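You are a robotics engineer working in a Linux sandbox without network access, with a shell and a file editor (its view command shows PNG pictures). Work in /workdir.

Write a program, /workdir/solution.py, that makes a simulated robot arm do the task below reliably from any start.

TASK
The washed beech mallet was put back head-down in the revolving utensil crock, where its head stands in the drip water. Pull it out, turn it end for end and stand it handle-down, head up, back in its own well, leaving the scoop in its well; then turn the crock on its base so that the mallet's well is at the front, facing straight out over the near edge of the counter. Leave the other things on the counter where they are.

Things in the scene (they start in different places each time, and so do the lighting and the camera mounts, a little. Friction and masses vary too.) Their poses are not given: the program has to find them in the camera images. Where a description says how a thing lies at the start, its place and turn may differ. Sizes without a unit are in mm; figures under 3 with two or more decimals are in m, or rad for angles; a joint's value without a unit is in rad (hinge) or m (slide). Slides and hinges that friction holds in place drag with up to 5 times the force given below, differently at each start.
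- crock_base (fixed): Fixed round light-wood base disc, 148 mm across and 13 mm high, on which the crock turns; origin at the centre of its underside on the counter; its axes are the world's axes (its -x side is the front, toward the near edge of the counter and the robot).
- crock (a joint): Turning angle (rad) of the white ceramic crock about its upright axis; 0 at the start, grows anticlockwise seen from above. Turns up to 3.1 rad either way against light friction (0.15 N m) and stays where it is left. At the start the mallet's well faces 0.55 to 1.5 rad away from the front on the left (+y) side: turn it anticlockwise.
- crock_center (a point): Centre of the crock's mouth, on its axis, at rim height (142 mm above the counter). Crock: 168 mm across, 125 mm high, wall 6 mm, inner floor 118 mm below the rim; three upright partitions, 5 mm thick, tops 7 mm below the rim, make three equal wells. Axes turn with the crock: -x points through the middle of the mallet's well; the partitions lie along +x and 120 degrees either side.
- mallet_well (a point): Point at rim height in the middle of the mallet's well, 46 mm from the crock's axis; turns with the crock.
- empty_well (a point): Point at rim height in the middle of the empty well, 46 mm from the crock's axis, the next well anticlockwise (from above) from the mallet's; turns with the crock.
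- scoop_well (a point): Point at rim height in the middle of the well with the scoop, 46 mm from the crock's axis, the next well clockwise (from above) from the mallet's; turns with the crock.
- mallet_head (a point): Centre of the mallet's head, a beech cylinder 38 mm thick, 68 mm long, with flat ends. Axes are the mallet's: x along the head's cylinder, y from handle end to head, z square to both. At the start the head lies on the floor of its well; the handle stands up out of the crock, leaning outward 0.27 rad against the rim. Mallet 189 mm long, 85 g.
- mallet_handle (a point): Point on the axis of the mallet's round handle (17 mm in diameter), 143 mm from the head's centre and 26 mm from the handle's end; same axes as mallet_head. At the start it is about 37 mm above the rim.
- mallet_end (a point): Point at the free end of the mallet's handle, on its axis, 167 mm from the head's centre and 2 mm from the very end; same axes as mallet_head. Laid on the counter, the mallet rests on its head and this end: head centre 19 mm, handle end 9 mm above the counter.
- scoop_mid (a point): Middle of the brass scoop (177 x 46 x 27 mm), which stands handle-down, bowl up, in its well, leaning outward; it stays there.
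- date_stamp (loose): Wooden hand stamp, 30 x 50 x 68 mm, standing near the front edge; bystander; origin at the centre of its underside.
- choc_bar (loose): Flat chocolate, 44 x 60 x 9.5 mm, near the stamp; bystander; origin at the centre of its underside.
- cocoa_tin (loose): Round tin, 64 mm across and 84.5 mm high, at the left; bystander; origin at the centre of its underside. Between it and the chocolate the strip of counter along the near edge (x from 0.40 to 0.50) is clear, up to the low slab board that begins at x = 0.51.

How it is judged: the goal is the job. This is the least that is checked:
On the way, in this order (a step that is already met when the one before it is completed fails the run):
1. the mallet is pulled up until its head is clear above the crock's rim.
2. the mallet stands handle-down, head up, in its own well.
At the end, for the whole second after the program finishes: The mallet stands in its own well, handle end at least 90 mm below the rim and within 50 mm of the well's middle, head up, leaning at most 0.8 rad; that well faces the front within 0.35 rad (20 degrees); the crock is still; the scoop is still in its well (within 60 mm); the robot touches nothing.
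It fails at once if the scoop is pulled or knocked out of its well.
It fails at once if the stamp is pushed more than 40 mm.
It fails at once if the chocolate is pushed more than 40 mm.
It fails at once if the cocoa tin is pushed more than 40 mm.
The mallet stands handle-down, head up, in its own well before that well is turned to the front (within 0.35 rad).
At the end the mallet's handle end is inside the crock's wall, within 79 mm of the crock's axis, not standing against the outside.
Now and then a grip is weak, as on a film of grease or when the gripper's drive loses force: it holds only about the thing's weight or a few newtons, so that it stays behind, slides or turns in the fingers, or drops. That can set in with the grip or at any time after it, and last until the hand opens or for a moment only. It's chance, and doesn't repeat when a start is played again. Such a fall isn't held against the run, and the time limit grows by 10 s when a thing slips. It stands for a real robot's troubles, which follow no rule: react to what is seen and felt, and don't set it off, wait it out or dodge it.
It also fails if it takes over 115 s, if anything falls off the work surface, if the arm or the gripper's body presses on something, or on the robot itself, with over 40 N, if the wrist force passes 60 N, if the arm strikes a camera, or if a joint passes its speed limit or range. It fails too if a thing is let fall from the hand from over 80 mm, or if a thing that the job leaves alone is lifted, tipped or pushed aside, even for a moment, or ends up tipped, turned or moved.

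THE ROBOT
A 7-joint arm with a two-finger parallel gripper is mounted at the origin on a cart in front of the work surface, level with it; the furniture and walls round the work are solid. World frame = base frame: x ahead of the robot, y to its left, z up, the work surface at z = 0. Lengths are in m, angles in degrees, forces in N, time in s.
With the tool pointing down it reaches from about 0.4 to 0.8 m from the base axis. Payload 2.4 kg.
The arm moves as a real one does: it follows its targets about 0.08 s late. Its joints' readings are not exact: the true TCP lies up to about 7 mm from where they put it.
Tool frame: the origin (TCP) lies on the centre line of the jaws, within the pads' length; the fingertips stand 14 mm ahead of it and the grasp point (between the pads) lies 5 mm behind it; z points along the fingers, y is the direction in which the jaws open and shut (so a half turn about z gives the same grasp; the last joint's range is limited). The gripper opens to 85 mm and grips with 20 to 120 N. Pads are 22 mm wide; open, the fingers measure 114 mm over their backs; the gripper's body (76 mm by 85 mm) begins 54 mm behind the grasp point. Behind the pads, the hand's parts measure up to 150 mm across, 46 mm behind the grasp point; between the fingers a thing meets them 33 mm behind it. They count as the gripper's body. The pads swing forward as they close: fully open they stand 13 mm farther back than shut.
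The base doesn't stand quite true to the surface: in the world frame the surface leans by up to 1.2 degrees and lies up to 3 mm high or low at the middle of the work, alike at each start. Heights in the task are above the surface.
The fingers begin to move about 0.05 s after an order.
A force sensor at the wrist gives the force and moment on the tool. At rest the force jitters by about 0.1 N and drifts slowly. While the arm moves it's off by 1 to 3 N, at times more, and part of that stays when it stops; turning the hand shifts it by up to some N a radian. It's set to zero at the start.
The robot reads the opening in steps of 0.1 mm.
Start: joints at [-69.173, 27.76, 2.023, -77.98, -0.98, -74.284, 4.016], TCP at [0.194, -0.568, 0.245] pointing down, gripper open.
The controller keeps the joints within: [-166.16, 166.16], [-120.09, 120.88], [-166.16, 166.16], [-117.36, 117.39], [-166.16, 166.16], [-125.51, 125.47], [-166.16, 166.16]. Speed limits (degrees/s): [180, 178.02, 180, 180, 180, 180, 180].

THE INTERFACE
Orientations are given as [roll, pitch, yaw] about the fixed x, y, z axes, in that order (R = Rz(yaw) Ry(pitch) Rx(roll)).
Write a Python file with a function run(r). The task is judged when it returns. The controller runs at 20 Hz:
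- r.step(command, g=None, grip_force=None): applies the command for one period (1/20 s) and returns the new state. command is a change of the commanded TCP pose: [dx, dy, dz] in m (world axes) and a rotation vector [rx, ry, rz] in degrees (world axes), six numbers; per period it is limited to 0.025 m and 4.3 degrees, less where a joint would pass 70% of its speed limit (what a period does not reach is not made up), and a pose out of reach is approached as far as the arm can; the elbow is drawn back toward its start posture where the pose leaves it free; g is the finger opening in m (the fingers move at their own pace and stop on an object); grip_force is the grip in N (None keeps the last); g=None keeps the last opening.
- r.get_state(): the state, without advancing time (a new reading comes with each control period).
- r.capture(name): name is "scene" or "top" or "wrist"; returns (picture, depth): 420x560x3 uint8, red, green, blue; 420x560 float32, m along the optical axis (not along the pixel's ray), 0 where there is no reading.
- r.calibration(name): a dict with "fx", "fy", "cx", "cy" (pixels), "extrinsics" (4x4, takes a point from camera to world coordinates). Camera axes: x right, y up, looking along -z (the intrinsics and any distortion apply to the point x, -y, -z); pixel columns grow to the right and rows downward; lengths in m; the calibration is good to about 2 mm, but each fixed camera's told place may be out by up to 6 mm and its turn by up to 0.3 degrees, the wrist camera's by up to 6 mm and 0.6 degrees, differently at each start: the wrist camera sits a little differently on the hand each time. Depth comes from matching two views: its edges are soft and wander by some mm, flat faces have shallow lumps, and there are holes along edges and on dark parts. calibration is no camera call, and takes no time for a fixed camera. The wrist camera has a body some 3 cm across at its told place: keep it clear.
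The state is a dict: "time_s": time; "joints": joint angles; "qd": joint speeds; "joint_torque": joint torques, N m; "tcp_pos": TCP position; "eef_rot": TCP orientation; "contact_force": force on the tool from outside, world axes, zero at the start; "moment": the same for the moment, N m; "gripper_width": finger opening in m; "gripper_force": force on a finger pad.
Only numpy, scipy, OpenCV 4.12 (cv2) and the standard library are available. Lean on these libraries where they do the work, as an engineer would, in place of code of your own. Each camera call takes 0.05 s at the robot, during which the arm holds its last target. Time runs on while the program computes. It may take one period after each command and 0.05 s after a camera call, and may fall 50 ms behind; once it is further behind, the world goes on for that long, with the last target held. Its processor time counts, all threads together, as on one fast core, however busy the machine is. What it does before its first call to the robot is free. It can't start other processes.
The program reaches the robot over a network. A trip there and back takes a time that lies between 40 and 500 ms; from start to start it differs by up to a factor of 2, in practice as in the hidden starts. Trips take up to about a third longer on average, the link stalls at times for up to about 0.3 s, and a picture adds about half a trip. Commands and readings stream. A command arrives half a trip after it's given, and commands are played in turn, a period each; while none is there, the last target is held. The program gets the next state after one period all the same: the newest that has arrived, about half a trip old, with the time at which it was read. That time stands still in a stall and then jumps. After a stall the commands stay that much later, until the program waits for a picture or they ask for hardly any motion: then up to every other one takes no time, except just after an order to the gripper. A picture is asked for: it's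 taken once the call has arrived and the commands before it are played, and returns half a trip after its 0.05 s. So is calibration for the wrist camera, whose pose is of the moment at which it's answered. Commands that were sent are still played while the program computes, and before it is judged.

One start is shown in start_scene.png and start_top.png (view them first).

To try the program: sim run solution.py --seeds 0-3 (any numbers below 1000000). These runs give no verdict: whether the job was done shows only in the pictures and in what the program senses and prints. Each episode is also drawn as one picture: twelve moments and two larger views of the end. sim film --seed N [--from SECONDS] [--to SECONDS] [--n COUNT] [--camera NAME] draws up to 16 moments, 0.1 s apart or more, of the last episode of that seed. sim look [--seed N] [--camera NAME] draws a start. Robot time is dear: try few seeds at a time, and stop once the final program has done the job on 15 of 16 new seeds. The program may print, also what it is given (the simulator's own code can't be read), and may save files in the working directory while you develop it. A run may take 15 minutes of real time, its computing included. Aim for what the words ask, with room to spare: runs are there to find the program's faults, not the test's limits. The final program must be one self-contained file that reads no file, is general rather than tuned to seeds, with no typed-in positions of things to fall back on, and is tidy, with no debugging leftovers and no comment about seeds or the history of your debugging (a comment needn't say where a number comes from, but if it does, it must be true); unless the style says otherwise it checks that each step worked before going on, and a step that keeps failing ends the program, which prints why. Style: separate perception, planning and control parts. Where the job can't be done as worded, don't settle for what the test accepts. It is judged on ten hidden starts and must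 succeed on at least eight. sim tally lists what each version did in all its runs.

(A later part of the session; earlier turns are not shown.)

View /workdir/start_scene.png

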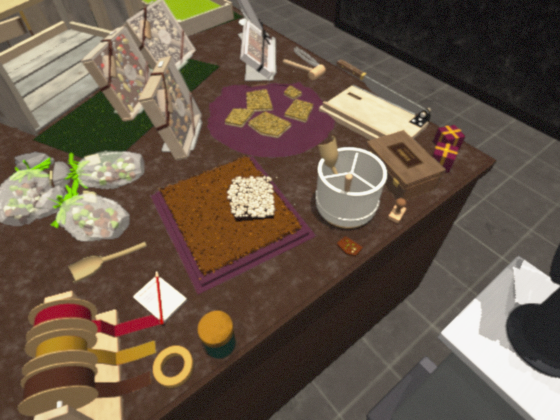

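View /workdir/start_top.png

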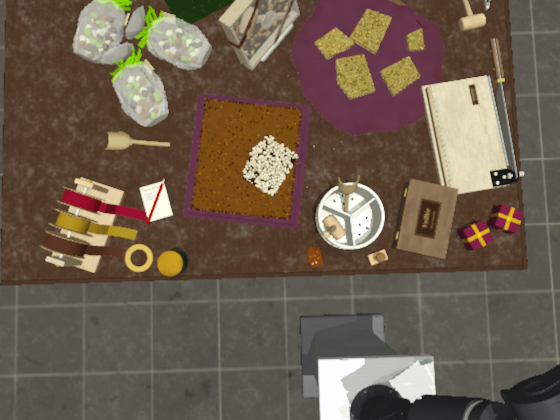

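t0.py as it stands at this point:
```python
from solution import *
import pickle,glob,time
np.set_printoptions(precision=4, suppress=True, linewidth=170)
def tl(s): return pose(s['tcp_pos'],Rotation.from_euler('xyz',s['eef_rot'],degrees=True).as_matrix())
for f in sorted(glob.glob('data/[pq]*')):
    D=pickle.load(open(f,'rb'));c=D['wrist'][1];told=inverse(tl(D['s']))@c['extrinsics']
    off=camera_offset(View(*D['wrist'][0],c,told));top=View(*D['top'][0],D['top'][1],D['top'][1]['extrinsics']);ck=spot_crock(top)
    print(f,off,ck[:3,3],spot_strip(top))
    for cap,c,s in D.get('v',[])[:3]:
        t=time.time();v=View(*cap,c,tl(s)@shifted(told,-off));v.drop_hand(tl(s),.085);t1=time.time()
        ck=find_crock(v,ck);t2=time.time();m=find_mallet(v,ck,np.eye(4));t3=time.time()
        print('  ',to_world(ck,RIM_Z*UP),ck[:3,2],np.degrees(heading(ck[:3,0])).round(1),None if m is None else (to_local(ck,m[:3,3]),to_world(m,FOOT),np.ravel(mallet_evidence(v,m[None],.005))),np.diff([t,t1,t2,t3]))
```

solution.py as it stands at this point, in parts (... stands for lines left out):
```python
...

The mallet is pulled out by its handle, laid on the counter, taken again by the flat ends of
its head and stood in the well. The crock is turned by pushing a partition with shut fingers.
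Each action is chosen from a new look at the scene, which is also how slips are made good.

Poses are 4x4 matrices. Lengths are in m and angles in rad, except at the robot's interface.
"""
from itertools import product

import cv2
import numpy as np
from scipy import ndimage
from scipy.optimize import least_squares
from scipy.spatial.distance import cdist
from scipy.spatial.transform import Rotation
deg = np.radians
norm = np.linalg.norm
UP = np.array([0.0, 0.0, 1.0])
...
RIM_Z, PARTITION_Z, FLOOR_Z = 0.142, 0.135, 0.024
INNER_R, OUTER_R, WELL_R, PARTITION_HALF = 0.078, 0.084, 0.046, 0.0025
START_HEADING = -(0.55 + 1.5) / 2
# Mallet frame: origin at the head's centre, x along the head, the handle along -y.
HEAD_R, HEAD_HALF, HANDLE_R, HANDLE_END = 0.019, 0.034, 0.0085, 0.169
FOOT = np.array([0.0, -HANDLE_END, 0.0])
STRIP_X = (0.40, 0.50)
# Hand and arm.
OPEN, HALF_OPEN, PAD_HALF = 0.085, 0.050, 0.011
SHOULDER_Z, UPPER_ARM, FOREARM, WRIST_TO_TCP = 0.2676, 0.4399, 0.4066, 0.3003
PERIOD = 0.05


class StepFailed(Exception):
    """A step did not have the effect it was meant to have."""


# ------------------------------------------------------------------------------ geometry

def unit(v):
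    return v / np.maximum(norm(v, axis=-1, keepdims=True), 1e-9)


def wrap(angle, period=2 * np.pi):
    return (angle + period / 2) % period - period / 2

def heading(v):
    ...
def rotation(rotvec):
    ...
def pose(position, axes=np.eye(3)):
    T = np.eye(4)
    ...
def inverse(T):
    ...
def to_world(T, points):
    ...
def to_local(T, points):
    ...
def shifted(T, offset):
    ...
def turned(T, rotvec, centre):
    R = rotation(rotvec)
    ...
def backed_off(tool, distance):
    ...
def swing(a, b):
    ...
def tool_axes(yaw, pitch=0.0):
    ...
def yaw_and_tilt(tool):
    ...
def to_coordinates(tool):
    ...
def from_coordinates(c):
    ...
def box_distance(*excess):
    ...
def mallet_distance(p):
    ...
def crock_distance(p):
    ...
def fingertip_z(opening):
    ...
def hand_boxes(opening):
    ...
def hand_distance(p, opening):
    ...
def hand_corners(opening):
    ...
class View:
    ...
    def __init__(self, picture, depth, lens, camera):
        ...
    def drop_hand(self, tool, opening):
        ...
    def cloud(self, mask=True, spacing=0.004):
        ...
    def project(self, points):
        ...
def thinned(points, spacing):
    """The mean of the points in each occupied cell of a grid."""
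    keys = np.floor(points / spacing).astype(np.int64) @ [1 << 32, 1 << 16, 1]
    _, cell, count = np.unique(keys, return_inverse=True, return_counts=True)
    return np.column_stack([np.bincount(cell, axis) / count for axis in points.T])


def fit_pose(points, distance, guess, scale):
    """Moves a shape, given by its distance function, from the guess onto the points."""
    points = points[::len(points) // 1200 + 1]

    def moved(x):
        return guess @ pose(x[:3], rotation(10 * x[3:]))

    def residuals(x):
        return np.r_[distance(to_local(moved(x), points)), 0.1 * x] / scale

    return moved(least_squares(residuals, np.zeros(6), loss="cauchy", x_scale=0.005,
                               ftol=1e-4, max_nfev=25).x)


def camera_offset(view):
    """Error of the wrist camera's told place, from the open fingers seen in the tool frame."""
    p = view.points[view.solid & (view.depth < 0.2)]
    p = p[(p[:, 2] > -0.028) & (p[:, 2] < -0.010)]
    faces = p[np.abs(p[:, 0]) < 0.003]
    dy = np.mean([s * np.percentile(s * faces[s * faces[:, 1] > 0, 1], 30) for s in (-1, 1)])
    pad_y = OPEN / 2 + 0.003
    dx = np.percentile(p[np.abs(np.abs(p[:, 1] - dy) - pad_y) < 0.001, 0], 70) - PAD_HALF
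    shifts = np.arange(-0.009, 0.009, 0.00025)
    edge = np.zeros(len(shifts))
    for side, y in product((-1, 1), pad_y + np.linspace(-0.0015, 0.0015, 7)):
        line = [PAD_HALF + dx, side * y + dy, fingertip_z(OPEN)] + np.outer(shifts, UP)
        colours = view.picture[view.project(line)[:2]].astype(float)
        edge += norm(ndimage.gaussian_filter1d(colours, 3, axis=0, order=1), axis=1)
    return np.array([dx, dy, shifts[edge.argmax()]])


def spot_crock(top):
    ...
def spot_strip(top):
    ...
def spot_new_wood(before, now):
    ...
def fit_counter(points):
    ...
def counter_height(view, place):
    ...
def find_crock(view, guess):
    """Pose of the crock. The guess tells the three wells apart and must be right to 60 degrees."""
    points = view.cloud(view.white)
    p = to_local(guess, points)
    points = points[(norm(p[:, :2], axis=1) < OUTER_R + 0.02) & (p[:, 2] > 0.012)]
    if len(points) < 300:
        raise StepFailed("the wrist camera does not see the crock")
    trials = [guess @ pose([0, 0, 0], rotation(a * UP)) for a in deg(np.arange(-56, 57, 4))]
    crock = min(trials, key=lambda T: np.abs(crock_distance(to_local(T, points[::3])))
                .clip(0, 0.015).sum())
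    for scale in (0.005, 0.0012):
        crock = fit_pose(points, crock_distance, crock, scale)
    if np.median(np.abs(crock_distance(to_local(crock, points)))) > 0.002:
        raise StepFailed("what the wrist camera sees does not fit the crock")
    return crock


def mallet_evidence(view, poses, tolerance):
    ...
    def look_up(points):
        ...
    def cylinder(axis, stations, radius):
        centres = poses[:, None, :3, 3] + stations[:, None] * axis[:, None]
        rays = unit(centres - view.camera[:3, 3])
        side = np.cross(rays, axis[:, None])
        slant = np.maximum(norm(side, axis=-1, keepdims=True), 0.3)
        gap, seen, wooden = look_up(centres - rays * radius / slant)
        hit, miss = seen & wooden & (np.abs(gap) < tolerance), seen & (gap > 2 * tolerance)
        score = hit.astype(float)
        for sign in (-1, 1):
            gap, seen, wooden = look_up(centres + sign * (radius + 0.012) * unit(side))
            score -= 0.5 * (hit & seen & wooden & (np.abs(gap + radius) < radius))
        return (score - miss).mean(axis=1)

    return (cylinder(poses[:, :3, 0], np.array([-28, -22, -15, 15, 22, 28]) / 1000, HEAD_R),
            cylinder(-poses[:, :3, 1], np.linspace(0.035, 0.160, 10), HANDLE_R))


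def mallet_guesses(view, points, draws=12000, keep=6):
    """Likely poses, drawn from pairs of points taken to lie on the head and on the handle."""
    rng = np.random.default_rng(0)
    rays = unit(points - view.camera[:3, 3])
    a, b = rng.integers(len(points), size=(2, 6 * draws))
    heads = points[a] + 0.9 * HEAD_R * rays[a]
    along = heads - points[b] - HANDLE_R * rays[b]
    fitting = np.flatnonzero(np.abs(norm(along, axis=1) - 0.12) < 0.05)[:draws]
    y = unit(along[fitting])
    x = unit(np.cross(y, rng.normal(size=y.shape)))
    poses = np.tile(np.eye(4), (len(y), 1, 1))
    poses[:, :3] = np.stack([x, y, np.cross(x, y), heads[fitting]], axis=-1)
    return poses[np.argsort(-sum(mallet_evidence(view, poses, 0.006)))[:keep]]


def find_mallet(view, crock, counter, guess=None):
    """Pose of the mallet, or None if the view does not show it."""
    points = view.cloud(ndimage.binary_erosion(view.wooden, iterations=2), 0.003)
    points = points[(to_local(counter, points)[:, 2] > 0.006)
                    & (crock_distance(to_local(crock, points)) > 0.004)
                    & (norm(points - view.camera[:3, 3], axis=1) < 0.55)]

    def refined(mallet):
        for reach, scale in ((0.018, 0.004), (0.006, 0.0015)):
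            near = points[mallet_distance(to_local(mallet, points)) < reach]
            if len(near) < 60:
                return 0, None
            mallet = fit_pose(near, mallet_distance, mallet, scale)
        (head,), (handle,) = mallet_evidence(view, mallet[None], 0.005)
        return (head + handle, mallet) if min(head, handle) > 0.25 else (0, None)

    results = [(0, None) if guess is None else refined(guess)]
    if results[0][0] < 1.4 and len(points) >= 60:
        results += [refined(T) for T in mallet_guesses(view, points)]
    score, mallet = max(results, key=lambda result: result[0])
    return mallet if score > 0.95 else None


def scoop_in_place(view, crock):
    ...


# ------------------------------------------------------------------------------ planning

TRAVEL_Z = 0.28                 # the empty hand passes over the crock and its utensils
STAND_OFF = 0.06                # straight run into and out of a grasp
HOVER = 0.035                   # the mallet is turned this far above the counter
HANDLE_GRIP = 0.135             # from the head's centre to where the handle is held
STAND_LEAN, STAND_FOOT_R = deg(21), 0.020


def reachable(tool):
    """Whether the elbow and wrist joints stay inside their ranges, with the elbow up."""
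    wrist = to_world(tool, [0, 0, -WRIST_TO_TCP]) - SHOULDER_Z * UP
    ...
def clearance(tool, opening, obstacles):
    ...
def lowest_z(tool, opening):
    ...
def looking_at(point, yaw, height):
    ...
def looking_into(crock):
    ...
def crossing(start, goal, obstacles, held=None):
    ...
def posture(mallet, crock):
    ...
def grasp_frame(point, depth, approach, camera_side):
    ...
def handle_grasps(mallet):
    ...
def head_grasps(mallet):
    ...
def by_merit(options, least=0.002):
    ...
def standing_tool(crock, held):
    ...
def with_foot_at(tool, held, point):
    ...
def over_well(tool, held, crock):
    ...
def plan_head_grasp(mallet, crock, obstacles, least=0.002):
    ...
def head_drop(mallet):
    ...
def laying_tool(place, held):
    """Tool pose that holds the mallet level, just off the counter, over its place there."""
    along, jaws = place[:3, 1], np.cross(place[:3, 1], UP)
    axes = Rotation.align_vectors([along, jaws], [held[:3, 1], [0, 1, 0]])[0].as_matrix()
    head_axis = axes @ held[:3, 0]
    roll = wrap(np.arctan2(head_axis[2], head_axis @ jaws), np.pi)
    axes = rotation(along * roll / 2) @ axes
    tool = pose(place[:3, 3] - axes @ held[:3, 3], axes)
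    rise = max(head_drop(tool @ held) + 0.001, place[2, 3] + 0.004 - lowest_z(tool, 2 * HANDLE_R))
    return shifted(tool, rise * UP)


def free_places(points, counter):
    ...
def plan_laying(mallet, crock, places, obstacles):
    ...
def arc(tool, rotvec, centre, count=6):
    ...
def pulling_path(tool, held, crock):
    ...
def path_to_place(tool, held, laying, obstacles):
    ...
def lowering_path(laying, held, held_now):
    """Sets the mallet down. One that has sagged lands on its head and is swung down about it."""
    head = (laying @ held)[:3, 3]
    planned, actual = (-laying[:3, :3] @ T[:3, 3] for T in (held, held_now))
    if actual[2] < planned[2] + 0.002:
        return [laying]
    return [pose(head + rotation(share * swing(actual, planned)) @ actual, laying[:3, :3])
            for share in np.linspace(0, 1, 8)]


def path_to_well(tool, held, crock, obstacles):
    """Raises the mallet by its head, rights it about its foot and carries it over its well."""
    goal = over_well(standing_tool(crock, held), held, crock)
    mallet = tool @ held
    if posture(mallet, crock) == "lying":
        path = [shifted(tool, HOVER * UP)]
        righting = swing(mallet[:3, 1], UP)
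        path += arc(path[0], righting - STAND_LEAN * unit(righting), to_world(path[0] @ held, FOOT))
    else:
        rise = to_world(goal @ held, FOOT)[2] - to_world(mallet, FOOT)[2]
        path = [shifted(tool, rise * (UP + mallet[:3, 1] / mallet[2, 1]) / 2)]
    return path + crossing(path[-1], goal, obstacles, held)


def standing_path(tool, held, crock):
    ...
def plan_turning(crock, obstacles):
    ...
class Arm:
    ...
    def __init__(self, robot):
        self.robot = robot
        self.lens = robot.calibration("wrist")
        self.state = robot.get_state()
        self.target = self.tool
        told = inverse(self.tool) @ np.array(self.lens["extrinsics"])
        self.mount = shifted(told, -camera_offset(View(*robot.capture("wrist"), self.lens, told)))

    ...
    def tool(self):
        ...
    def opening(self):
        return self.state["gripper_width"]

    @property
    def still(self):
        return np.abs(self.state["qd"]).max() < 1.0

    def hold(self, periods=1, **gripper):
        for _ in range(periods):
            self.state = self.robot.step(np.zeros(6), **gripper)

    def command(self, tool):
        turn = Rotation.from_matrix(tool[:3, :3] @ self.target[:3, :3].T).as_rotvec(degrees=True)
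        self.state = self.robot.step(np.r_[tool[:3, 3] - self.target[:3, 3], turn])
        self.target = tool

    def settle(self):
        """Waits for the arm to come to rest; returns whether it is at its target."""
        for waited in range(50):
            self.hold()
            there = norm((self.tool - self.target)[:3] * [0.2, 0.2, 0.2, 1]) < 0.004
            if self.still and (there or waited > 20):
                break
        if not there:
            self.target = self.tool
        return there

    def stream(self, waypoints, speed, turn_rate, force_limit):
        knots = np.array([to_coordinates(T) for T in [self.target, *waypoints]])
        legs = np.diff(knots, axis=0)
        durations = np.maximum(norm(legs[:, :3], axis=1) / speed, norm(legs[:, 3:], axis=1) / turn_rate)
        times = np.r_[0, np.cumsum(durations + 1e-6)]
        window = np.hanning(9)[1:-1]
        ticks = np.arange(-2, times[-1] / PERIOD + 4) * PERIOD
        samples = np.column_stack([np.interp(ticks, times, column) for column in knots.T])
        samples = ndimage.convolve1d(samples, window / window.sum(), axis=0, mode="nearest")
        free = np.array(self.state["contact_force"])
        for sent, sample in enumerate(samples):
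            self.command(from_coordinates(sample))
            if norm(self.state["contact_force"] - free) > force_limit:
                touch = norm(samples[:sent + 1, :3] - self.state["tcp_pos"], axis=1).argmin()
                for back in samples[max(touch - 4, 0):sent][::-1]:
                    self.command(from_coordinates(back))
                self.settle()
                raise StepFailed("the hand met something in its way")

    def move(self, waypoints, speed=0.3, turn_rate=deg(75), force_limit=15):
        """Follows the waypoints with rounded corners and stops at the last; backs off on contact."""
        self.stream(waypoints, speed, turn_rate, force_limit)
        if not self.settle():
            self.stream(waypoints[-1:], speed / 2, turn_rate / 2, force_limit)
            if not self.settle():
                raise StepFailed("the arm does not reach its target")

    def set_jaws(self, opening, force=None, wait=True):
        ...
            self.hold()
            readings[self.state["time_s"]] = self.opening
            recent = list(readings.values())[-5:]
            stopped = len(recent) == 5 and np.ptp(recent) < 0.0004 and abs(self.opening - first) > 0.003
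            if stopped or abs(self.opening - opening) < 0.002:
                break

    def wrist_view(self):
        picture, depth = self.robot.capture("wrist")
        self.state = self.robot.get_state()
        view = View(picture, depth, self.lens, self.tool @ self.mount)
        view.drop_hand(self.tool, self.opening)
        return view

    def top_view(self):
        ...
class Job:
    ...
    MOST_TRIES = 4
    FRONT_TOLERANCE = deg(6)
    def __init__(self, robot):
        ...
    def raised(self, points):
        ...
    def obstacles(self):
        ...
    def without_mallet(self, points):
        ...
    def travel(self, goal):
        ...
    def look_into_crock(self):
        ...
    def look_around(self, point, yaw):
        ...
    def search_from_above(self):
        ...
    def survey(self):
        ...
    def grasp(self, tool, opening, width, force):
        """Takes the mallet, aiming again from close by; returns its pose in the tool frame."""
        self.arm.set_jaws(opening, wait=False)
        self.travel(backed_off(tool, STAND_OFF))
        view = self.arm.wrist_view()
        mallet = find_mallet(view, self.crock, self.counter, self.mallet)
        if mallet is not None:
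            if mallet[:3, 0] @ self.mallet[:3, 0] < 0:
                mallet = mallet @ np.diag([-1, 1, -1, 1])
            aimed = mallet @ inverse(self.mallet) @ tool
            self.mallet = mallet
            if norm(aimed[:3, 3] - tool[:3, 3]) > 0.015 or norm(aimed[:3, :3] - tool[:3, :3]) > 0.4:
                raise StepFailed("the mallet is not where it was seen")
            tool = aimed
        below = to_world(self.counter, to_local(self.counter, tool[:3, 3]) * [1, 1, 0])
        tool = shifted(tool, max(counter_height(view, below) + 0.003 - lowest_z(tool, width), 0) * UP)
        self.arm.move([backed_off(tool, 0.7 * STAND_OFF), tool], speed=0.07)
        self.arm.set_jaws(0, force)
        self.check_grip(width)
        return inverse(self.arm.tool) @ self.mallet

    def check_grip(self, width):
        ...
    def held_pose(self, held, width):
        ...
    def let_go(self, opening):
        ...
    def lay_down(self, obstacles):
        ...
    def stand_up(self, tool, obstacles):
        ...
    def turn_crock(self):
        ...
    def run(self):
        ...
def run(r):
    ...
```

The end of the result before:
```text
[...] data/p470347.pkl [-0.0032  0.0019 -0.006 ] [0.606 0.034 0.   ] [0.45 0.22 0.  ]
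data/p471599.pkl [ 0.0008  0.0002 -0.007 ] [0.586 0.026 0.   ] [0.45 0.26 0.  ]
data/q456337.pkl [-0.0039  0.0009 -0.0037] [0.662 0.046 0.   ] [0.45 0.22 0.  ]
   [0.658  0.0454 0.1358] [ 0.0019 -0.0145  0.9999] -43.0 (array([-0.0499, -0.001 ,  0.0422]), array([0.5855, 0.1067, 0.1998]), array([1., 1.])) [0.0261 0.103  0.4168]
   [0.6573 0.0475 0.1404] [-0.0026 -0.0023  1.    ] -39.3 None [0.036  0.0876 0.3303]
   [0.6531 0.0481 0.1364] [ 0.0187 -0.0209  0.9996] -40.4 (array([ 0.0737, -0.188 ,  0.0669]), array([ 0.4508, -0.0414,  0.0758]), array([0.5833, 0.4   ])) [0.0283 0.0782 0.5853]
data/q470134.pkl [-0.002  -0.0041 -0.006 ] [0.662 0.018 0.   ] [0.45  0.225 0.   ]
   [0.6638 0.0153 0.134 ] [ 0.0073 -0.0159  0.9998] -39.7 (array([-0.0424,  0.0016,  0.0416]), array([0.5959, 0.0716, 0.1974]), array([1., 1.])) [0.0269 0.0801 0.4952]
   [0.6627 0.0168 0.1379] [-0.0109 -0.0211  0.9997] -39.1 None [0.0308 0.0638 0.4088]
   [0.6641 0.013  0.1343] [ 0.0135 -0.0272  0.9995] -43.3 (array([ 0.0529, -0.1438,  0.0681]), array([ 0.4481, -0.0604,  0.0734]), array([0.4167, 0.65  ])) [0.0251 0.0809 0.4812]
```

```bash
cd /workdir; cat > ed.py <<'E'
def rep(a,b,f='/workdir/solution.py'):
    s=open(f).read();assert s.count(a)==1,(s.count(a),a);open(f,'w').write(s.replace(a,b))
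def between(a,b,new,f='/workdir/solution.py'):
    s=open(f).read();i=s.index(a);j=s.index(b,i);open(f,'w').write(s[:i]+new+s[j:])
E
python3 - <<'E'
from ed import *
between('def fit_pose','def camera_offset','''def fit_pose(view, points, distance, guess, sink=0.0):
    """Moves a shape, given by its distance function, from the guess onto the points.

    For a rough fit the points are sunk into the shape, so that they cannot settle on its far side.
    """
    points = points[::len(points) // 1200 + 1]
    points = points + 1.4 * sink * unit(points - view.camera[:3, 3])

    def moved(x):
        return guess @ pose(x[:3], rotation(10 * x[3:]))

    def residuals(x):
        return np.r_[distance(to_local(moved(x), points)) + sink, 0.1 * x] / (0.0012 + sink / 2)

    return moved(least_squares(residuals, np.zeros(6), loss="cauchy", x_scale=0.005,
                               ftol=1e-4, max_nfev=25).x)


''')
rep('''    for scale in (0.005, 0.0012):
        crock = fit_pose(points, crock_distance, crock, scale)''','''    for sink in (0.003, 0):
        crock = fit_pose(view, points, crock_distance, crock, sink)''')
rep('for reach, scale in ((0.018, 0.004), (0.006, 0.0015))','for reach, sink in ((0.018, 0.006), (0.006, 0))')
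rep('fit_pose(near, mallet_distance, mallet, scale)','fit_pose(view, near, mallet_distance, mallet, sink)')
rep('''        score = hit.astype(float)
''','')
rep('''            score -= 0.5 * (hit & seen & wooden & (np.abs(gap + radius) < radius))
        return (score - miss).mean(axis=1)''','''            hit &= ~(seen & wooden & (np.abs(gap + radius) < radius))
        return hit.mean(axis=1) - miss.mean(axis=1)''')
between('def mallet_guesses','def find_mallet','''def mallet_guesses(view, points, draws=8000, keep=3):
    """Likely poses, drawn from pairs of points taken to lie on the head and on the handle."""
    depth = cv2.dilate(view.depth, np.ones((5, 5)))
    slender = cv2.morphologyEx(depth, cv2.MORPH_BLACKHAT, np.ones((85, 85))) > 0.010
    points = points[slender[view.project(points)[:2]]]
    if len(points) < 60:
        return
    rng = np.random.default_rng(0)
    rays = unit(points - view.camera[:3, 3])
    a, b = rng.integers(len(points), size=(2, 6 * draws))
    picks = np.stack([points[a] + 0.9 * HEAD_R * rays[a], points[b] + HANDLE_R * rays[b],
                      0.02 * unit(rng.normal(size=(len(a), 3)))], axis=1)
    picks = picks[np.abs(norm(picks[:, 0] - picks[:, 1], axis=1) - 0.12) < 0.05][:draws]
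    if not len(picks):
        return
    for spread in (0.004, 0.002, 0):
        y = unit(picks[:, 0] - picks[:, 1])
        x = unit(np.cross(y, picks[:, 2]))
        poses = np.tile(np.eye(4), (len(y), 1, 1))
        poses[:, :3] = np.stack([x, y, np.cross(x, y), picks[:, 0]], axis=-1)
        order = np.argsort(-sum(mallet_evidence(view, poses, 0.005)))[:150]
        picks = np.repeat(picks[order], 20, axis=0)
        picks += spread * rng.normal(size=picks.shape)
    poses = poses[order]
    for _ in range(keep):
        if len(poses):
            yield poses[0]
            poses = poses[norm(poses[:, :3, 3] - poses[0, :3, 3], axis=1) > 0.012]


''')
E
python3 t0.py | tail -8
cat solution.py > probe2.py; cat >> probe2.py <<'E'
def run(r):
    np.set_printoptions(precision=4, suppress=True, linewidth=170)
    j=Job(r);a=j.arm;c=spot_strip(j.top);print(a.mount[:3,3]-[0.08401634,0.01078446,-0.12880684],j.counter[:3,2],len(j.places))
    for w,yaw,pitch in ((0.0,0,0),(OPEN,0,0),(0.0,-90,-45)):
        a.move([pose(c+.04*UP,tool_axes(deg(yaw),deg(pitch)))]);t=a.state['time_s'];a.set_jaws(w,60);print('jaws',a.state['time_s']-t)
        h=counter_height(a.wrist_view(),c-.003*UP)
        a.move([shifted(a.target,(h+.008-lowest_z(a.target,w))*UP)],speed=.05);f0=a.state['contact_force'];L=[]
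        for i in range(90):
            a.command(shifted(a.target,-.0002*UP));f=(a.state['contact_force']-f0)[2];L.append((round(1e3*(lowest_z(a.tool,w)-h),1),round(f,1)))
            if f>4:break
        print(w,pitch,h,np.array(L[-7:]).tolist())
        a.move([shifted(a.target,.04*UP)])
E
sim run probe2.py --seeds 1-2
```

```text
data/q456337.pkl [-0.0039  0.0009 -0.0037] [0.662 0.046 0.   ] [0.45 0.22 0.  ]
   [0.6528 0.0493 0.136 ] [ 0.005  -0.0134  0.9999] -41.6 (array([-0.0434,  0.001 ,  0.0421]), array([0.5854, 0.1067, 0.1998]), array([1., 1.])) [0.0412 0.1225 0.2557]
   [0.652  0.0506 0.14  ] [-0.0006 -0.0087  1.    ] -40.0 None [0.043  0.1196 0.3986]
   [0.6532 0.0482 0.1363] [ 0.0194 -0.0204  0.9996] -40.3 None [0.0284 0.1133 0.5241]
data/q470134.pkl [-0.002  -0.0041 -0.006 ] [0.662 0.018 0.   ] [0.45  0.225 0.   ]
   [0.6638 0.0153 0.134 ] [ 0.0071 -0.0161  0.9998] -39.9 (array([-0.0424,  0.0011,  0.0416]), array([0.5959, 0.0716, 0.1974]), array([1., 1.])) [0.0276 0.1109 0.3146]
   [0.6627 0.0168 0.1379] [-0.011  -0.0212  0.9997] -39.2 None [0.0272 0.1052 0.4736]
   [0.665  0.0129 0.1343] [ 0.0157 -0.0244  0.9996] -40.2 None [0.0283 0.1357 0.4797]
seed 1: stopped at 15.78 s: the program stopped with an error, or used up its computing time (15.78 s, 0.19 s of it while the program computed)
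  peaks (forces smoothed over 0.04 s; joint_speed as a share of its limit): {'wrist_N': 49.96, 'joint_speed': 0.29}
  printed:
    Traceback (most recent call last):
      File "/workdir/probe2.py", line 954, in run
        a.move([shifted(a.target,.04*UP)])
        ~~~~~~^^^^^^^^^^^^^^^^^^^^^^^^^^^^
      File "/workdir/probe2.py", line 742, in move
        self.stream(waypoints, speed, turn_rate, force_limit)
        ~~~~~~~~~~~^^^^^^^^^^^^^^^^^^^^^^^^^^^^^^^^^^^^^^^^^^
      File "/workdir/probe2.py", line 738, in stream
        raise StepFailed("the hand met something in its way")
    program.StepFailed: the hand met something in its way
    [0.0019 0.0042 0.0063] [ 0.0048 -0.0218  0.9998] 344
    jaws 0.9415999999999993
    0.0 0 -0.006220447228579062 [[6.1, 0.4], [5.9, 0.2], [5.6, 0.3], [5.5, 0.1], [5.3, 0.2], [5.2, 3.7], [5.1, 5.9]]
seed 2: stopped at 21.35 s: the program stopped with an error, or used up its computing time (21.35 s, 0.35 s of it while the program computed)
  peaks (forces smoothed over 0.04 s; joint_speed as a share of its limit): {'wrist_N': 55.42, 'joint_speed': 0.27}
  printed:
    Traceback (most recent call last):
      File "/workdir/probe2.py", line 954, in run
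        a.move([shifted(a.target,.04*UP)])
        ~~~~~~^^^^^^^^^^^^^^^^^^^^^^^^^^^^
      File "/workdir/probe2.py", line 742, in move
        self.stream(waypoints, speed, turn_rate, force_limit)
        ~~~~~~~~~~~^^^^^^^^^^^^^^^^^^^^^^^^^^^^^^^^^^^^^^^^^^
      File "/workdir/probe2.py", line 738, in stream
        raise StepFailed("the hand met something in its way")
    program.StepFailed: the hand met something in its way
    [ 0.0038 -0.0008  0.0038] [ 0.0012 -0.0145  0.9999] 372
    jaws 0.9750000000000014
    0.0 0 -0.004945355409550961 [[4.9, 0.2], [4.6, 0.3], [4.4, 0.3], [4.2, 0.2], [4.1, 0.2], [3.9, 0.1], [3.8, 5.3]]
    jaws 0.9083999999999985
    0.085 0 -0.004888568009211003 [[5.3, 0.1], [5.1, 0.1], [4.9, -0.1], [4.8, -0.1], [4.5, -0.0], [4.4, 3.1], [4.4, 6.3]]
seed 1 drawn, picture: /workdir/pics/film_8_1.png
seed 2 drawn, picture: /workdir/pics/film_8_2.png
2 run
```

```bash
cd /workdir; python3 - <<'E'
from ed import *
rep('''PERIOD = 0.05
''','''PAD_EDGE_Z = -0.0037            # where the open pads are seen to end, in the tool frame
PERIOD = 0.05
''')
rep('side * y + dy, fingertip_z(OPEN)]','side * y + dy, PAD_EDGE_Z]')
rep('''HANDLE_GRIP = 0.135 ''','''TIP_GAP = 0.0055                # the fingertips stay this far above the counter
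HANDLE_GRIP = 0.135 ''')
rep('place[2, 3] + 0.004 - lowest_z','place[2, 3] + TIP_GAP - lowest_z')
rep('below) + 0.003 - lowest_z','below) + TIP_GAP - lowest_z')
rep('from itertools import product','from collections import Counter\nfrom contextlib import suppress\nfrom itertools import product')
between('    if actual[2] < planned[2] + 0.002:','def path_to_well','''    shares = np.linspace(0, 1, 8) if actual[2] > planned[2] + 0.004 else [1]
    return [pose(head + rotation(share * swing(actual, planned)) @ actual, laying[:3, :3])
            for share in shares]


''')
rep('''        self.target = self.tool
        told''','''        self.target = self.tool
        self.held_width = None      # of the thing in the fingers
        self.trail = []             # the waypoints since it was taken
        told''')
rep('''        free = np.array(self.state["contact_force"])
''','''        force_limit = max(force_limit, norm(self.state["contact_force"]) + 4)
''')
rep('''            if norm(self.state["contact_force"] - free) > force_limit:''','''            if self.held_width and not self.holding:
                self.settle()
                raise StepFailed("the mallet slipped out of the fingers")
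            if norm(self.state["contact_force"]) > force_limit:''')
rep('''    def hold(self, periods=1, **gripper):
        for _ in range(periods):
            self.state = self.robot.step(np.zeros(6), **gripper)
''','''    @property
    def holding(self):
        return self.held_width is not None and abs(self.opening - self.held_width) < 0.007

    def hold(self, **gripper):
        self.state = self.robot.step(np.zeros(6), **gripper)
''')
rep('''                raise StepFailed("the arm does not reach its target")
''','''                raise StepFailed("the arm does not reach its target")
        self.trail += waypoints
''')
rep('''    def wrist_view(self):''','''    def grip(self, width, force):
        self.set_jaws(0, force)
        self.held_width, self.trail = width, [self.target]
        if not self.holding:
            raise StepFailed("the fingers did not close on the mallet")

    def let_go(self):
        opening = OPEN if self.held_width > HALF_OPEN else HALF_OPEN
        self.held_width = None
        self.set_jaws(opening)
        self.move([backed_off(self.target, STAND_OFF)], speed=0.15)

    def wrist_view(self):''')
between('''        self.arm.set_jaws(0, force)
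        self.check_grip(width)''','def run(r)','''        self.arm.grip(width, force)
        return inverse(self.arm.tool) @ self.mallet

    def held_pose(self, view, expected):
        """Where the mallet is in the tool frame now; it may have slid or turned in the fingers."""
        if not self.arm.holding:
            raise StepFailed("the mallet slipped out of the fingers")
        mallet = find_mallet(view, self.crock, self.counter, self.arm.tool @ expected)
        return expected if mallet is None else inverse(self.arm.tool) @ mallet

    def lay_down(self, obstacles):
        """Takes the mallet by its handle, out of the crock if need be, and lays it on the strip."""
        arm = self.arm
        tool, place = plan_laying(self.mallet, self.crock, self.places, obstacles)
        taken = self.grasp(tool, HALF_OPEN, 2 * HANDLE_R, 60)
        if posture(self.mallet, self.crock) == "head down":
            arm.move(pulling_path(arm.target, taken, self.crock), speed=0.1)
        else:
            arm.move([shifted(arm.target, HOVER * UP)], speed=0.1)
        held = self.held_pose(arm.wrist_view(), taken)
        landing = lowering_path(laying_tool(place, taken), taken, held)[0]
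        arm.move(path_to_place(arm.target, held, landing, obstacles), speed=0.22)
        view = arm.wrist_view()
        held = self.held_pose(view, held)
        middle = to_world(place, 0.6 * FOOT)
        place = shifted(place, (counter_height(view, middle) - middle[2]) * UP)
        path = lowering_path(laying_tool(place, taken), taken, held)
        arm.hold(grip_force=25)
        with suppress(Blocked):
            arm.move(path, speed=0.05)
        self.mallet = shifted(place, HEAD_R * UP)
        arm.let_go()

    def stand_up(self, tool, obstacles):
        """Takes the mallet by its head and stands it in its well."""
        arm = self.arm
        held = self.grasp(tool, OPEN, 2 * HEAD_HALF, 30)
        arm.move(path_to_well(arm.target, held, self.crock, obstacles), speed=0.22)
        held = self.held_pose(arm.wrist_view(), held)
        descent, landing = standing_path(arm.target, held, self.crock)
        arm.move(descent, speed=0.1, force_limit=10)
        with suppress(Blocked):
            arm.move(landing, speed=0.03, force_limit=10)
        self.mallet = arm.tool @ held
        arm.let_go()

    def turn_crock(self):
        """Pushes a partition round until the mallet's well faces the front."""
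        arm = self.arm
        entry, path, leave = plan_turning(self.crock, self.obstacles())
        arm.set_jaws(0, 60)
        self.travel(shifted(entry, 0.09 * UP))
        arm.move([entry], speed=0.09)
        arm.move(path, speed=0.025, force_limit=32)
        turn = leave @ inverse(entry)
        self.crock, self.mallet = turn @ self.crock, turn @ self.mallet
        arm.move([leave], speed=0.05, force_limit=32)
        arm.move([shifted(leave, 0.13 * UP)], speed=0.2)

    def free_hand(self):
        """After a failed step: puts back a mallet that is still held, and opens the fingers."""
        if self.arm.holding:
            with suppress(StepFailed):
                self.arm.move(self.arm.trail[::-1], speed=0.1)
        if self.arm.held_width:
            self.arm.let_go()
        else:
            self.travel(shifted(self.arm.target, max(TRAVEL_Z - self.arm.target[2, 3], 0) * UP))

    def next_step(self):
        """The step that the scene calls for and its arguments, or None if the job is done."""
        if posture(self.mallet, self.crock) == "standing":
            at_front = abs(heading(self.crock[:3, 0])) < self.FRONT_TOLERANCE
            return None if at_front else (self.turn_crock,)
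        obstacles = self.without_mallet(self.obstacles())
        tool = plan_head_grasp(self.mallet, self.crock, obstacles)
        return (self.lay_down, obstacles) if tool is None else (self.stand_up, tool, obstacles)

    def run(self):
        tries = Counter()
        self.survey()
        while choice := self.next_step():
            step, *arguments = choice
            name = step.__name__.replace("_", " ")
            tries[name] += 1
            if tries[name] > self.MOST_TRIES:
                raise StepFailed(f"the step '{name}' has not worked in {self.MOST_TRIES} tries")
            try:
                step(*arguments)
            except StepFailed as reason:
                print(f"The step '{name}' failed: {reason}.")
                self.free_hand()
            self.survey()


''')
rep('raise StepFailed("the hand met','raise Blocked("the hand met')
rep('''meant to have."""
''','''meant to have."""


class Blocked(StepFailed):
    """A move was broken off because the hand felt a force."""
''')
E
wc -l solution.py; cat solution.py tail.py > dbg.py; sim run dbg.py --seeds 0-1
```

```text
991 solution.py
seed 0: ran (84.63 s, 0.9 s of it while the program computed)
  peaks (forces smoothed over 0.04 s; joint_speed as a share of its limit): {'wrist_N': 13.65, 'joint_speed': 0.73}
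  printed:
    key 470347
    0.7 camera_offset (0.01s) [-0.0032  0.0018 -0.0015]
        1.1 - 6.4 travel [0.4829 0.225  0.34  ] err [-0. -0.  0.] q [ 17.  14.  15. -83.  -4. -83.  32.] F 3.0 w 0.0854
    6.9 fit_counter (0.01s) (array([-0.    , -0.    , -0.0053]), array([ 0.0045, -0.0262,  0.9996]))
    6.9 free_places (0.02s) 491
        7.0 - 9.3 travel [0.5852 0.0681 0.2901] err [-0.  -0.   0.1] q [ 10.  25.  -0. -75.   0. -79.  69.] F 2.4 w 0.0850
    9.9 find_crock (0.08s) (array([ 0.6043,  0.0455, -0.0032]), array([-0.0073, -0.0197,  0.9998]), '-52.5')
    10.0 find_mallet (0.19s) ('head', array([0.5767, 0.0782, 0.0394]), 'y', array([ 0.1676, -0.1956, -0.9663]), 'xz -0.02', 'head down', 'footC', array([-0.0885, -0.0007,  0.2049]), array([0.8333, 1.    ]), None)
    10.1 plan_laying (0.36s) (None, array([-0.2794,  0.4173, -0.8648]), array([ 0.4501,  0.1621, -0.0041]), array([-0., -1.,  0.]))
        10.2 - 13.6 travel [0.5716 0.0783 0.2243] err [-0.1 -0.   0. ] q [ -9.  36.  13. -71.  18. -90.  54.] F 2.0 w 0.0500
    14.3 find_mallet (0.35s) None
    14.3 counter_height (0.02s) 0.0000
        14.3 - 15.8 grasp [0.5548 0.1034 0.1724] err [-0.1  0.1  0. ] q [ -7.  36.  13. -78.  18. -82.  53.] F 0.8 w 0.0500
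        16.7 - 18.8 lay_down [0.553  0.1037 0.3165] err [ 0.1 -0.   0.2] q [ -8.  30.  15. -67.  19. -98.  60.] F 6.4 w 0.0153
    19.3 find_mallet (0.05s) ('head', array([0.5768, 0.0784, 0.185 ]), 'y', array([ 0.1761, -0.1906, -0.9657]), 'xz -0.02', 'lying', 'footC', array([-0.0905,  0.0005,  0.3504]), array([1., 1.]), array([0.0018, 0.    , 0.0014]))
        19.4 - 22.5 lay_down [0.4505 0.2974 0.0552] err [ 0.5 -0.8  1.3] q [ 52.  55.  -1. -76. -26. -87. 151.] F 3.5 w 0.0153
    23.2 find_mallet (0.05s) ('head', array([0.4512, 0.1619, 0.0534]), 'y', array([ 0.007, -1.   ,  0.002]), 'xz 0.02', 'lying', 'footC', array([-0.321 ,  0.0521,  0.0518]), array([1. , 0.9]), array([-0.0002, -0.0001, -0.0002]))
    23.2 counter_height (0.03s) 0.0024
        23.3 - 25.4 lay_down [0.4499 0.2983 0.0214] err [-0.1 -0.   0. ] q [ 53.  59.  -4. -75. -24. -84. 151.] F 0.8 w 0.0153
        26.2 - 27.5 let_go [0.45   0.3409 0.0636] err [-0.   0.2 -0.3] q [ 55.  59.  -4. -67. -23. -92. 150.] F 0.9 w 0.0500
        27.5 - 30.8 travel [0.5787 0.0748 0.29  ] err [-0.7  1.  -0. ] q [ 11.  25.  -1. -76.   0. -79.  63.] F 2.9 w 0.0850
    31.6 find_crock (0.08s) (array([ 0.6042,  0.0455, -0.0034]), array([-0.0056, -0.0167,  0.9998]), '-52.2')
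    31.6 find_mallet (0.05s) ('head', array([0.4494, 0.1694, 0.0166]), 'y', array([-0.0063, -0.999 ,  0.0436]), 'xz 0.00', 'lying', 'footC', array([-0.3256,  0.0581,  0.0086]), array([1., 1.]), array([-0.0006,  0.0072, -0.0008]))
        31.6 - 36.6 travel [0.4492 0.2326 0.2   ] err [-0.6  1.1 -0. ] q [ 28.  18.   4. -99.  -1. -63. -57.] F 4.0 w 0.0850
    37.2 find_mallet (0.09s) ('head', array([0.4477, 0.1647, 0.0162]), 'y', array([ 0.0041, -0.9986,  0.0523]), 'xz 0.03', 'lying', 'footC', array([-0.324 ,  0.0524,  0.0069]), array([1., 1.]), array([-0.0017, -0.0047, -0.0004]))
        37.2 - 38.7 travel [0.4493 0.1511 0.0721] err [0.1 1.2 0.8] q [  12.   25.    1. -111.   21.  -44.  -92.] F 3.3 w 0.0850
    39.2 find_mallet (0.06s) ('head', array([0.45  , 0.1658, 0.0171]), 'y', array([ 0.0065, -0.998 ,  0.063 ]), 'xz 0.01', 'lying', 'footC', array([-0.3237,  0.0544,  0.0059]), array([1. , 0.5]), array([0.0022, 0.0011, 0.0009]))
    39.2 counter_height (0.03s) 0.0017
        39.2 - 40.8 grasp [0.4491 0.1676 0.0138] err [-0.8  1.  -0.3] q [  13.   31.    3. -112.   22.  -36.  -93.] F 0.8 w 0.0850
        41.5 - 51.3 stand_up [0.5401 0.1215 0.3194] err [ 0.1  0.  -0. ] q [ -15.   38.   22.  -63.   30. -109.   60.] F 10.3 w 0.0676
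    51.9 find_mallet (0.08s) ('head', array([0.5411, 0.1205, 0.3229]), 'y', array([-0.1781,  0.1809,  0.9672]), 'xz 0.03', 'lying', 'footC', array([-0.0569,  0.0035,  0.1623]), array([1. , 0.6]), array([0.0003, 0.001 , 0.0006]))
        51.9 - 54.0 stand_up [0.5587 0.0941 0.206 ] err [-0.1 -0.3 -0.5] q [ -18.   46.   22.  -66.   25. -102.   53.] F 0.8 w 0.0676
        54.0 - 56.0 stand_up [0.5529 0.1071 0.1807] err [-0.1  0.4  0.3] q [-15.  44.  21. -71.  22. -95.  53.] F 4.6 w 0.0676
        56.5 - 57.6 let_go [0.5794 0.0728 0.2224] err [ 0.3  0.1 -0. ] q [ -17.   45.   22.  -61.   21. -103.   55.] F 1.4 w 0.0850
        57.7 - 61.2 travel [0.5796 0.0741 0.29  ] err [ 0.2  0.  -0. ] q [  7.  24.   6. -77.  -2. -79.  65.] F 2.3 w 0.0850
    61.8 find_crock (0.11s) (array([ 0.6041,  0.0457, -0.0036]), array([-0.0075, -0.0216,  0.9997]), '-52.5')
    61.8 find_mallet (0.05s) ('head', array([0.5501, 0.1126, 0.1775]), 'y', array([-0.2595,  0.3232,  0.9101]), 'xz 0.02', 'standing', 'footC', array([-0.0162, -0.0001,  0.0271]), array([1. , 0.9]), array([-0.0036,  0.0061, -0.0069]))
        62.8 - 65.9 travel [ 0.6154 -0.0084  0.2183] err [ 0.1 -0.1 -0. ] q [ -5.  29.  10. -79.  -4. -71. -32.] F 3.8 w 0.0000
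        65.9 - 68.4 turn_crock [ 0.6154 -0.0083  0.1283] err [ 0.1  0.  -0.1] q [ -1.  35.   5. -84.  -2. -61. -34.] F 0.9 w 0.0000
        68.4 - 74.4 turn_crock [0.6496 0.0273 0.129 ] err [-1.5 -2.1 -0.4] q [  1.  39.   6. -77.  -3. -64. -82.] F 13.9 w -0.0000
        74.4 - 76.9 turn_crock [0.6512 0.0228 0.1293] err [0.1 1.5 0.1] q [  2.  39.   5. -77.  -2. -64. -84.] F 13.5 w 0.0000
        76.9 - 78.3 turn_crock [0.6513 0.0216 0.26  ] err [0.2 0.3 0.8] q [  1.  33.   6. -67.  -2. -79. -84.] F 1.3 w 0.0000
        78.3 - 82.4 travel [0.564  0.0427 0.29  ] err [-0.1  0.   0. ] q [ 11.  23.  -5. -79.   2. -78.   6.] F 3.0 w 0.0850
    83.1 find_crock (0.13s) (array([ 0.6019,  0.0482, -0.0033]), array([-0.0015, -0.0294,  0.9996]), '0.7')
    83.2 find_mallet (0.06s) ('head', array([0.5134, 0.0431, 0.1763]), 'y', array([-0.4281, -0.0195,  0.9035]), 'xz 0.03', 'standing', 'footC', array([-0.0162, -0.0009,  0.0269]), array([1. , 0.9]), array([-0.0012, -0.    ,  0.0005]))
    Done: the mallet stands head up in its well, and the well faces the front.
    83.2
seed 1: ran (80.98 s, 0.68 s of it while the program computed)
  peaks (forces smoothed over 0.04 s; joint_speed as a share of its limit): {'wrist_N': 10.34, 'joint_speed': 0.66}
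  printed:
    key 470134
    0.6 camera_offset (0.01s) [-0.0019 -0.0042 -0.0015]
        1.1 - 6.4 travel [0.4829 0.225  0.34  ] err [-0. -0.  0.] q [ 17.  14.  15. -83.  -4. -83.  32.] F 4.1 w 0.0854
    6.8 fit_counter (0.01s) (array([-0.    , -0.    , -0.0034]), array([ 0.0056, -0.0214,  0.9998]))
    6.8 free_places (0.02s) 525
        6.9 - 9.5 travel [0.6372 0.0481 0.29  ] err [-0.1 -0.   0. ] q [  6.  32.   2. -65.  -1. -83.  67.] F 2.4 w 0.0850
    10.1 find_crock (0.12s) (array([ 0.6634,  0.0182, -0.0037]), array([ 0.0011, -0.0183,  0.9998]), '-40.8')
    10.1 find_mallet (0.20s) ('head', array([0.6317, 0.0459, 0.0388]), 'y', array([ 0.2151, -0.1524, -0.9646]), 'xz -0.02', 'head down', 'footC', array([-0.0891, -0.0013,  0.2044]), array([1., 1.]), None)
    10.1 plan_laying (0.04s) (None, array([-0.3802,  0.3189, -0.8682]), array([0.4631, 0.1567, 0.0001]), array([ 0.1392, -0.9903,  0.    ]))
        10.2 - 11.7 travel [0.6263 0.047  0.2245] err [-0.3  0.5  0.8] q [  -8.   48.   17.  -50.    9. -105.   44.] F 2.6 w 0.0500
    12.3 find_mallet (0.35s) None
    12.3 counter_height (0.02s) 0.0000
        12.3 - 13.8 grasp [0.6036 0.0656 0.1716] err [-0.3  0.1 -0. ] q [ -8.  46.  16. -61.   9. -95.  43.] F 0.8 w 0.0500
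        14.6 - 16.8 lay_down [0.601  0.065  0.3162] err [0.1 0.1 0.2] q [  -8.   41.   19.  -48.   10. -112.   49.] F 3.6 w 0.0154
    17.3 find_mallet (0.06s) ('head', array([0.6295, 0.0451, 0.1846]), 'y', array([ 0.2108, -0.1525, -0.9656]), 'xz -0.02', 'lying', 'footC', array([-0.0915, -0.001 ,  0.3503]), array([1., 1.]), array([0.0005, 0.0001, 0.0014]))
        17.3 - 24.8 lay_down [0.4445 0.2917 0.0589] err [0.1 0.1 0.8] q [ 57.  53.  -6. -82. -26. -80. 146.] F 2.9 w 0.0153
    25.3 find_mallet (0.06s) ('head', array([0.4641, 0.1567, 0.0568]), 'y', array([ 0.1417, -0.9899, -0.0039]), 'xz -0.03', 'lying', 'footC', array([-0.3696,  0.0862,  0.0552]), array([1., 1.]), array([ 0.0006,  0.0001, -0.0002]))
    25.3 counter_height (0.03s) -0.0023
        25.4 - 26.7 lay_down [0.4442 0.2915 0.0206] err [-0.1 -0.1 -0.2] q [ 57.  57.  -7. -81. -26. -77. 147.] F 0.9 w 0.0153
        27.4 - 28.5 let_go [0.4386 0.334  0.0632] err [ 0.1  0.4 -0. ] q [ 59.  56.  -6. -75. -24. -85. 146.] F 0.7 w 0.0500
        28.5 - 32.2 travel [0.634  0.0412 0.29  ] err [-0. -0.  0.] q [  6.  31.   2. -66.  -1. -83.  48.] F 3.4 w 0.0850
    32.7 find_crock (0.09s) (array([ 0.664 ,  0.018 , -0.0039]), array([-0.0033, -0.0149,  0.9999]), '-40.5')
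    32.8 find_mallet (0.05s) ('head', array([0.4609, 0.1632, 0.0178]), 'y', array([ 0.1425, -0.9879,  0.0605]), 'xz 0.01', 'lying', 'footC', array([-0.3756,  0.0898,  0.0076]), array([1. , 0.7]), array([-0.0021,  0.0065,  0.001 ]))
        32.8 - 37.7 travel [0.4521 0.2246 0.2   ] err [0. 0. 0.] q [ 27.  18.   5. -99.  -2. -63. -66.] F 3.2 w 0.0850
    38.2 find_mallet (0.05s) ('head', array([0.4613, 0.1588, 0.0159]), 'y', array([ 0.1347, -0.9895,  0.0532]), 'xz -0.00', 'lying', 'footC', array([-0.3716,  0.0878,  0.007 ]), array([1., 1.]), array([ 0.0004, -0.0044, -0.0019]))
        38.2 - 39.9 travel [0.4663 0.129  0.0652] err [0.9 0.1 0.9] q [  -4.   31.    4. -106.   38.  -54. -124.] F 2.7 w 0.0850
    40.4 find_mallet (0.06s) ('head', array([0.4644, 0.1607, 0.0171]), 'y', array([ 0.1412, -0.9883,  0.0582]), 'xz -0.00', 'lying', 'footC', array([-0.3712,  0.0904,  0.0073]), array([1. , 0.7]), array([0.0031, 0.0019, 0.0012]))
    40.4 counter_height (0.03s) 0.0012
        40.4 - 41.9 grasp [0.4639 0.1624 0.0153] err [-0.3  0.2 -0.3] q [  -2.   36.    7. -107.   39.  -47. -125.] F 1.0 w 0.0850
        42.6 - 48.9 stand_up [0.5861 0.079  0.319 ] err [-0. -0.  0.] q [  -5.   42.   11.  -48.   18. -114.   49.] F 4.1 w 0.0676
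    49.5 find_mallet (0.07s) ('head', array([0.5865, 0.0787, 0.3217]), 'y', array([-0.2733,  0.2208,  0.9363]), 'xz 0.01', 'lying', 'footC', array([-0.0402, -0.0003,  0.1671]), array([1. , 0.7]), array([0.    , 0.0002, 0.0001]))
        49.5 - 52.6 stand_up [0.5997 0.0699 0.2015] err [ 0. -0. -0.] q [  -9.   47.   16.  -57.   13. -102.   45.] F 0.9 w 0.0676
        52.6 - 53.9 stand_up [0.6016 0.068  0.1806] err [-0.   0.1 -0.1] q [  -9.   48.   17.  -58.   12. -100.   45.] F 0.5 w 0.0676
        54.4 - 55.5 let_go [0.6272 0.0451 0.2308] err [ 0.3 -0.2  0.5] q [ -11.   50.   20.  -47.   10. -109.   47.] F 1.4 w 0.0850
        55.5 - 57.9 travel [0.6339 0.0412 0.29  ] err [0. 0. 0.] q [  2.  30.   7. -67.  -4. -83.  50.] F 2.6 w 0.0850
    58.4 find_crock (0.10s) (array([ 0.6634,  0.0181, -0.0038]), array([ 0.0018, -0.0188,  0.9998]), '-40.3')
    58.5 find_mallet (0.10s) ('head', array([0.5976, 0.0737, 0.1765]), 'y', array([-0.3142,  0.2763,  0.9082]), 'xz -0.01', 'standing', 'footC', array([-0.0158, -0.0011,  0.0267]), array([1. , 0.9]), array([-0.0045,  0.0061, -0.0068]))
        59.4 - 63.8 travel [ 0.6864 -0.0318  0.2182] err [0.1 0.  0. ] q [ -6.  39.  11. -63.  -6. -78. -46.] F 2.6 w 0.0000
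        63.8 - 65.5 turn_crock [ 0.686  -0.0318  0.1277] err [-0.3  0.  -0.5] q [ -5.  43.   8. -69.  -5. -68. -47.] F 1.4 w 0.0000
        65.5 - 70.9 turn_crock [ 0.7109 -0.0001  0.1288] err [-0.8 -2.2 -0.1] q [ -2.  46.   9. -63.  -6. -71. -84.] F 10.5 w -0.0000
        70.9 - 73.2 turn_crock [ 0.7118 -0.004   0.1286] err [ 0.2  1.8 -0.1] q [ -2.  47.   8. -63.  -5. -71. -85.] F 10.1 w 0.0000
        73.2 - 74.6 turn_crock [ 0.7117 -0.0058  0.259 ] err [0.  0.  0.3] q [ -2.  42.   9. -52.  -5. -86. -85.] F 1.8 w 0.0000
        74.7 - 79.0 travel [0.6246 0.0156 0.29  ] err [-0.   0.1 -0. ] q [  5.  30.  -1. -68.   0. -82.   4.] F 1.9 w 0.0850
    79.5 find_crock (0.09s) (array([ 0.6629,  0.0185, -0.0036]), array([ 0.0001, -0.016 ,  0.9999]), '0.4')
    79.5 find_mallet (0.08s) ('head', array([0.5743, 0.0176, 0.1757]), 'y', array([-0.4335, -0.0038,  0.9011]), 'xz -0.00', 'standing', 'footC', array([-0.0153,  0.0004,  0.027 ]), array([0.8333, 0.9   ]), array([-0.0009,  0.0007,  0.0002]))
    Done: the mallet stands head up in its well, and the well faces the front.
    79.5
seed 0 drawn, picture: /workdir/pics/film_10_0.png
seed 1 drawn, picture: /workdir/pics/film_10_1.png
2 run
```

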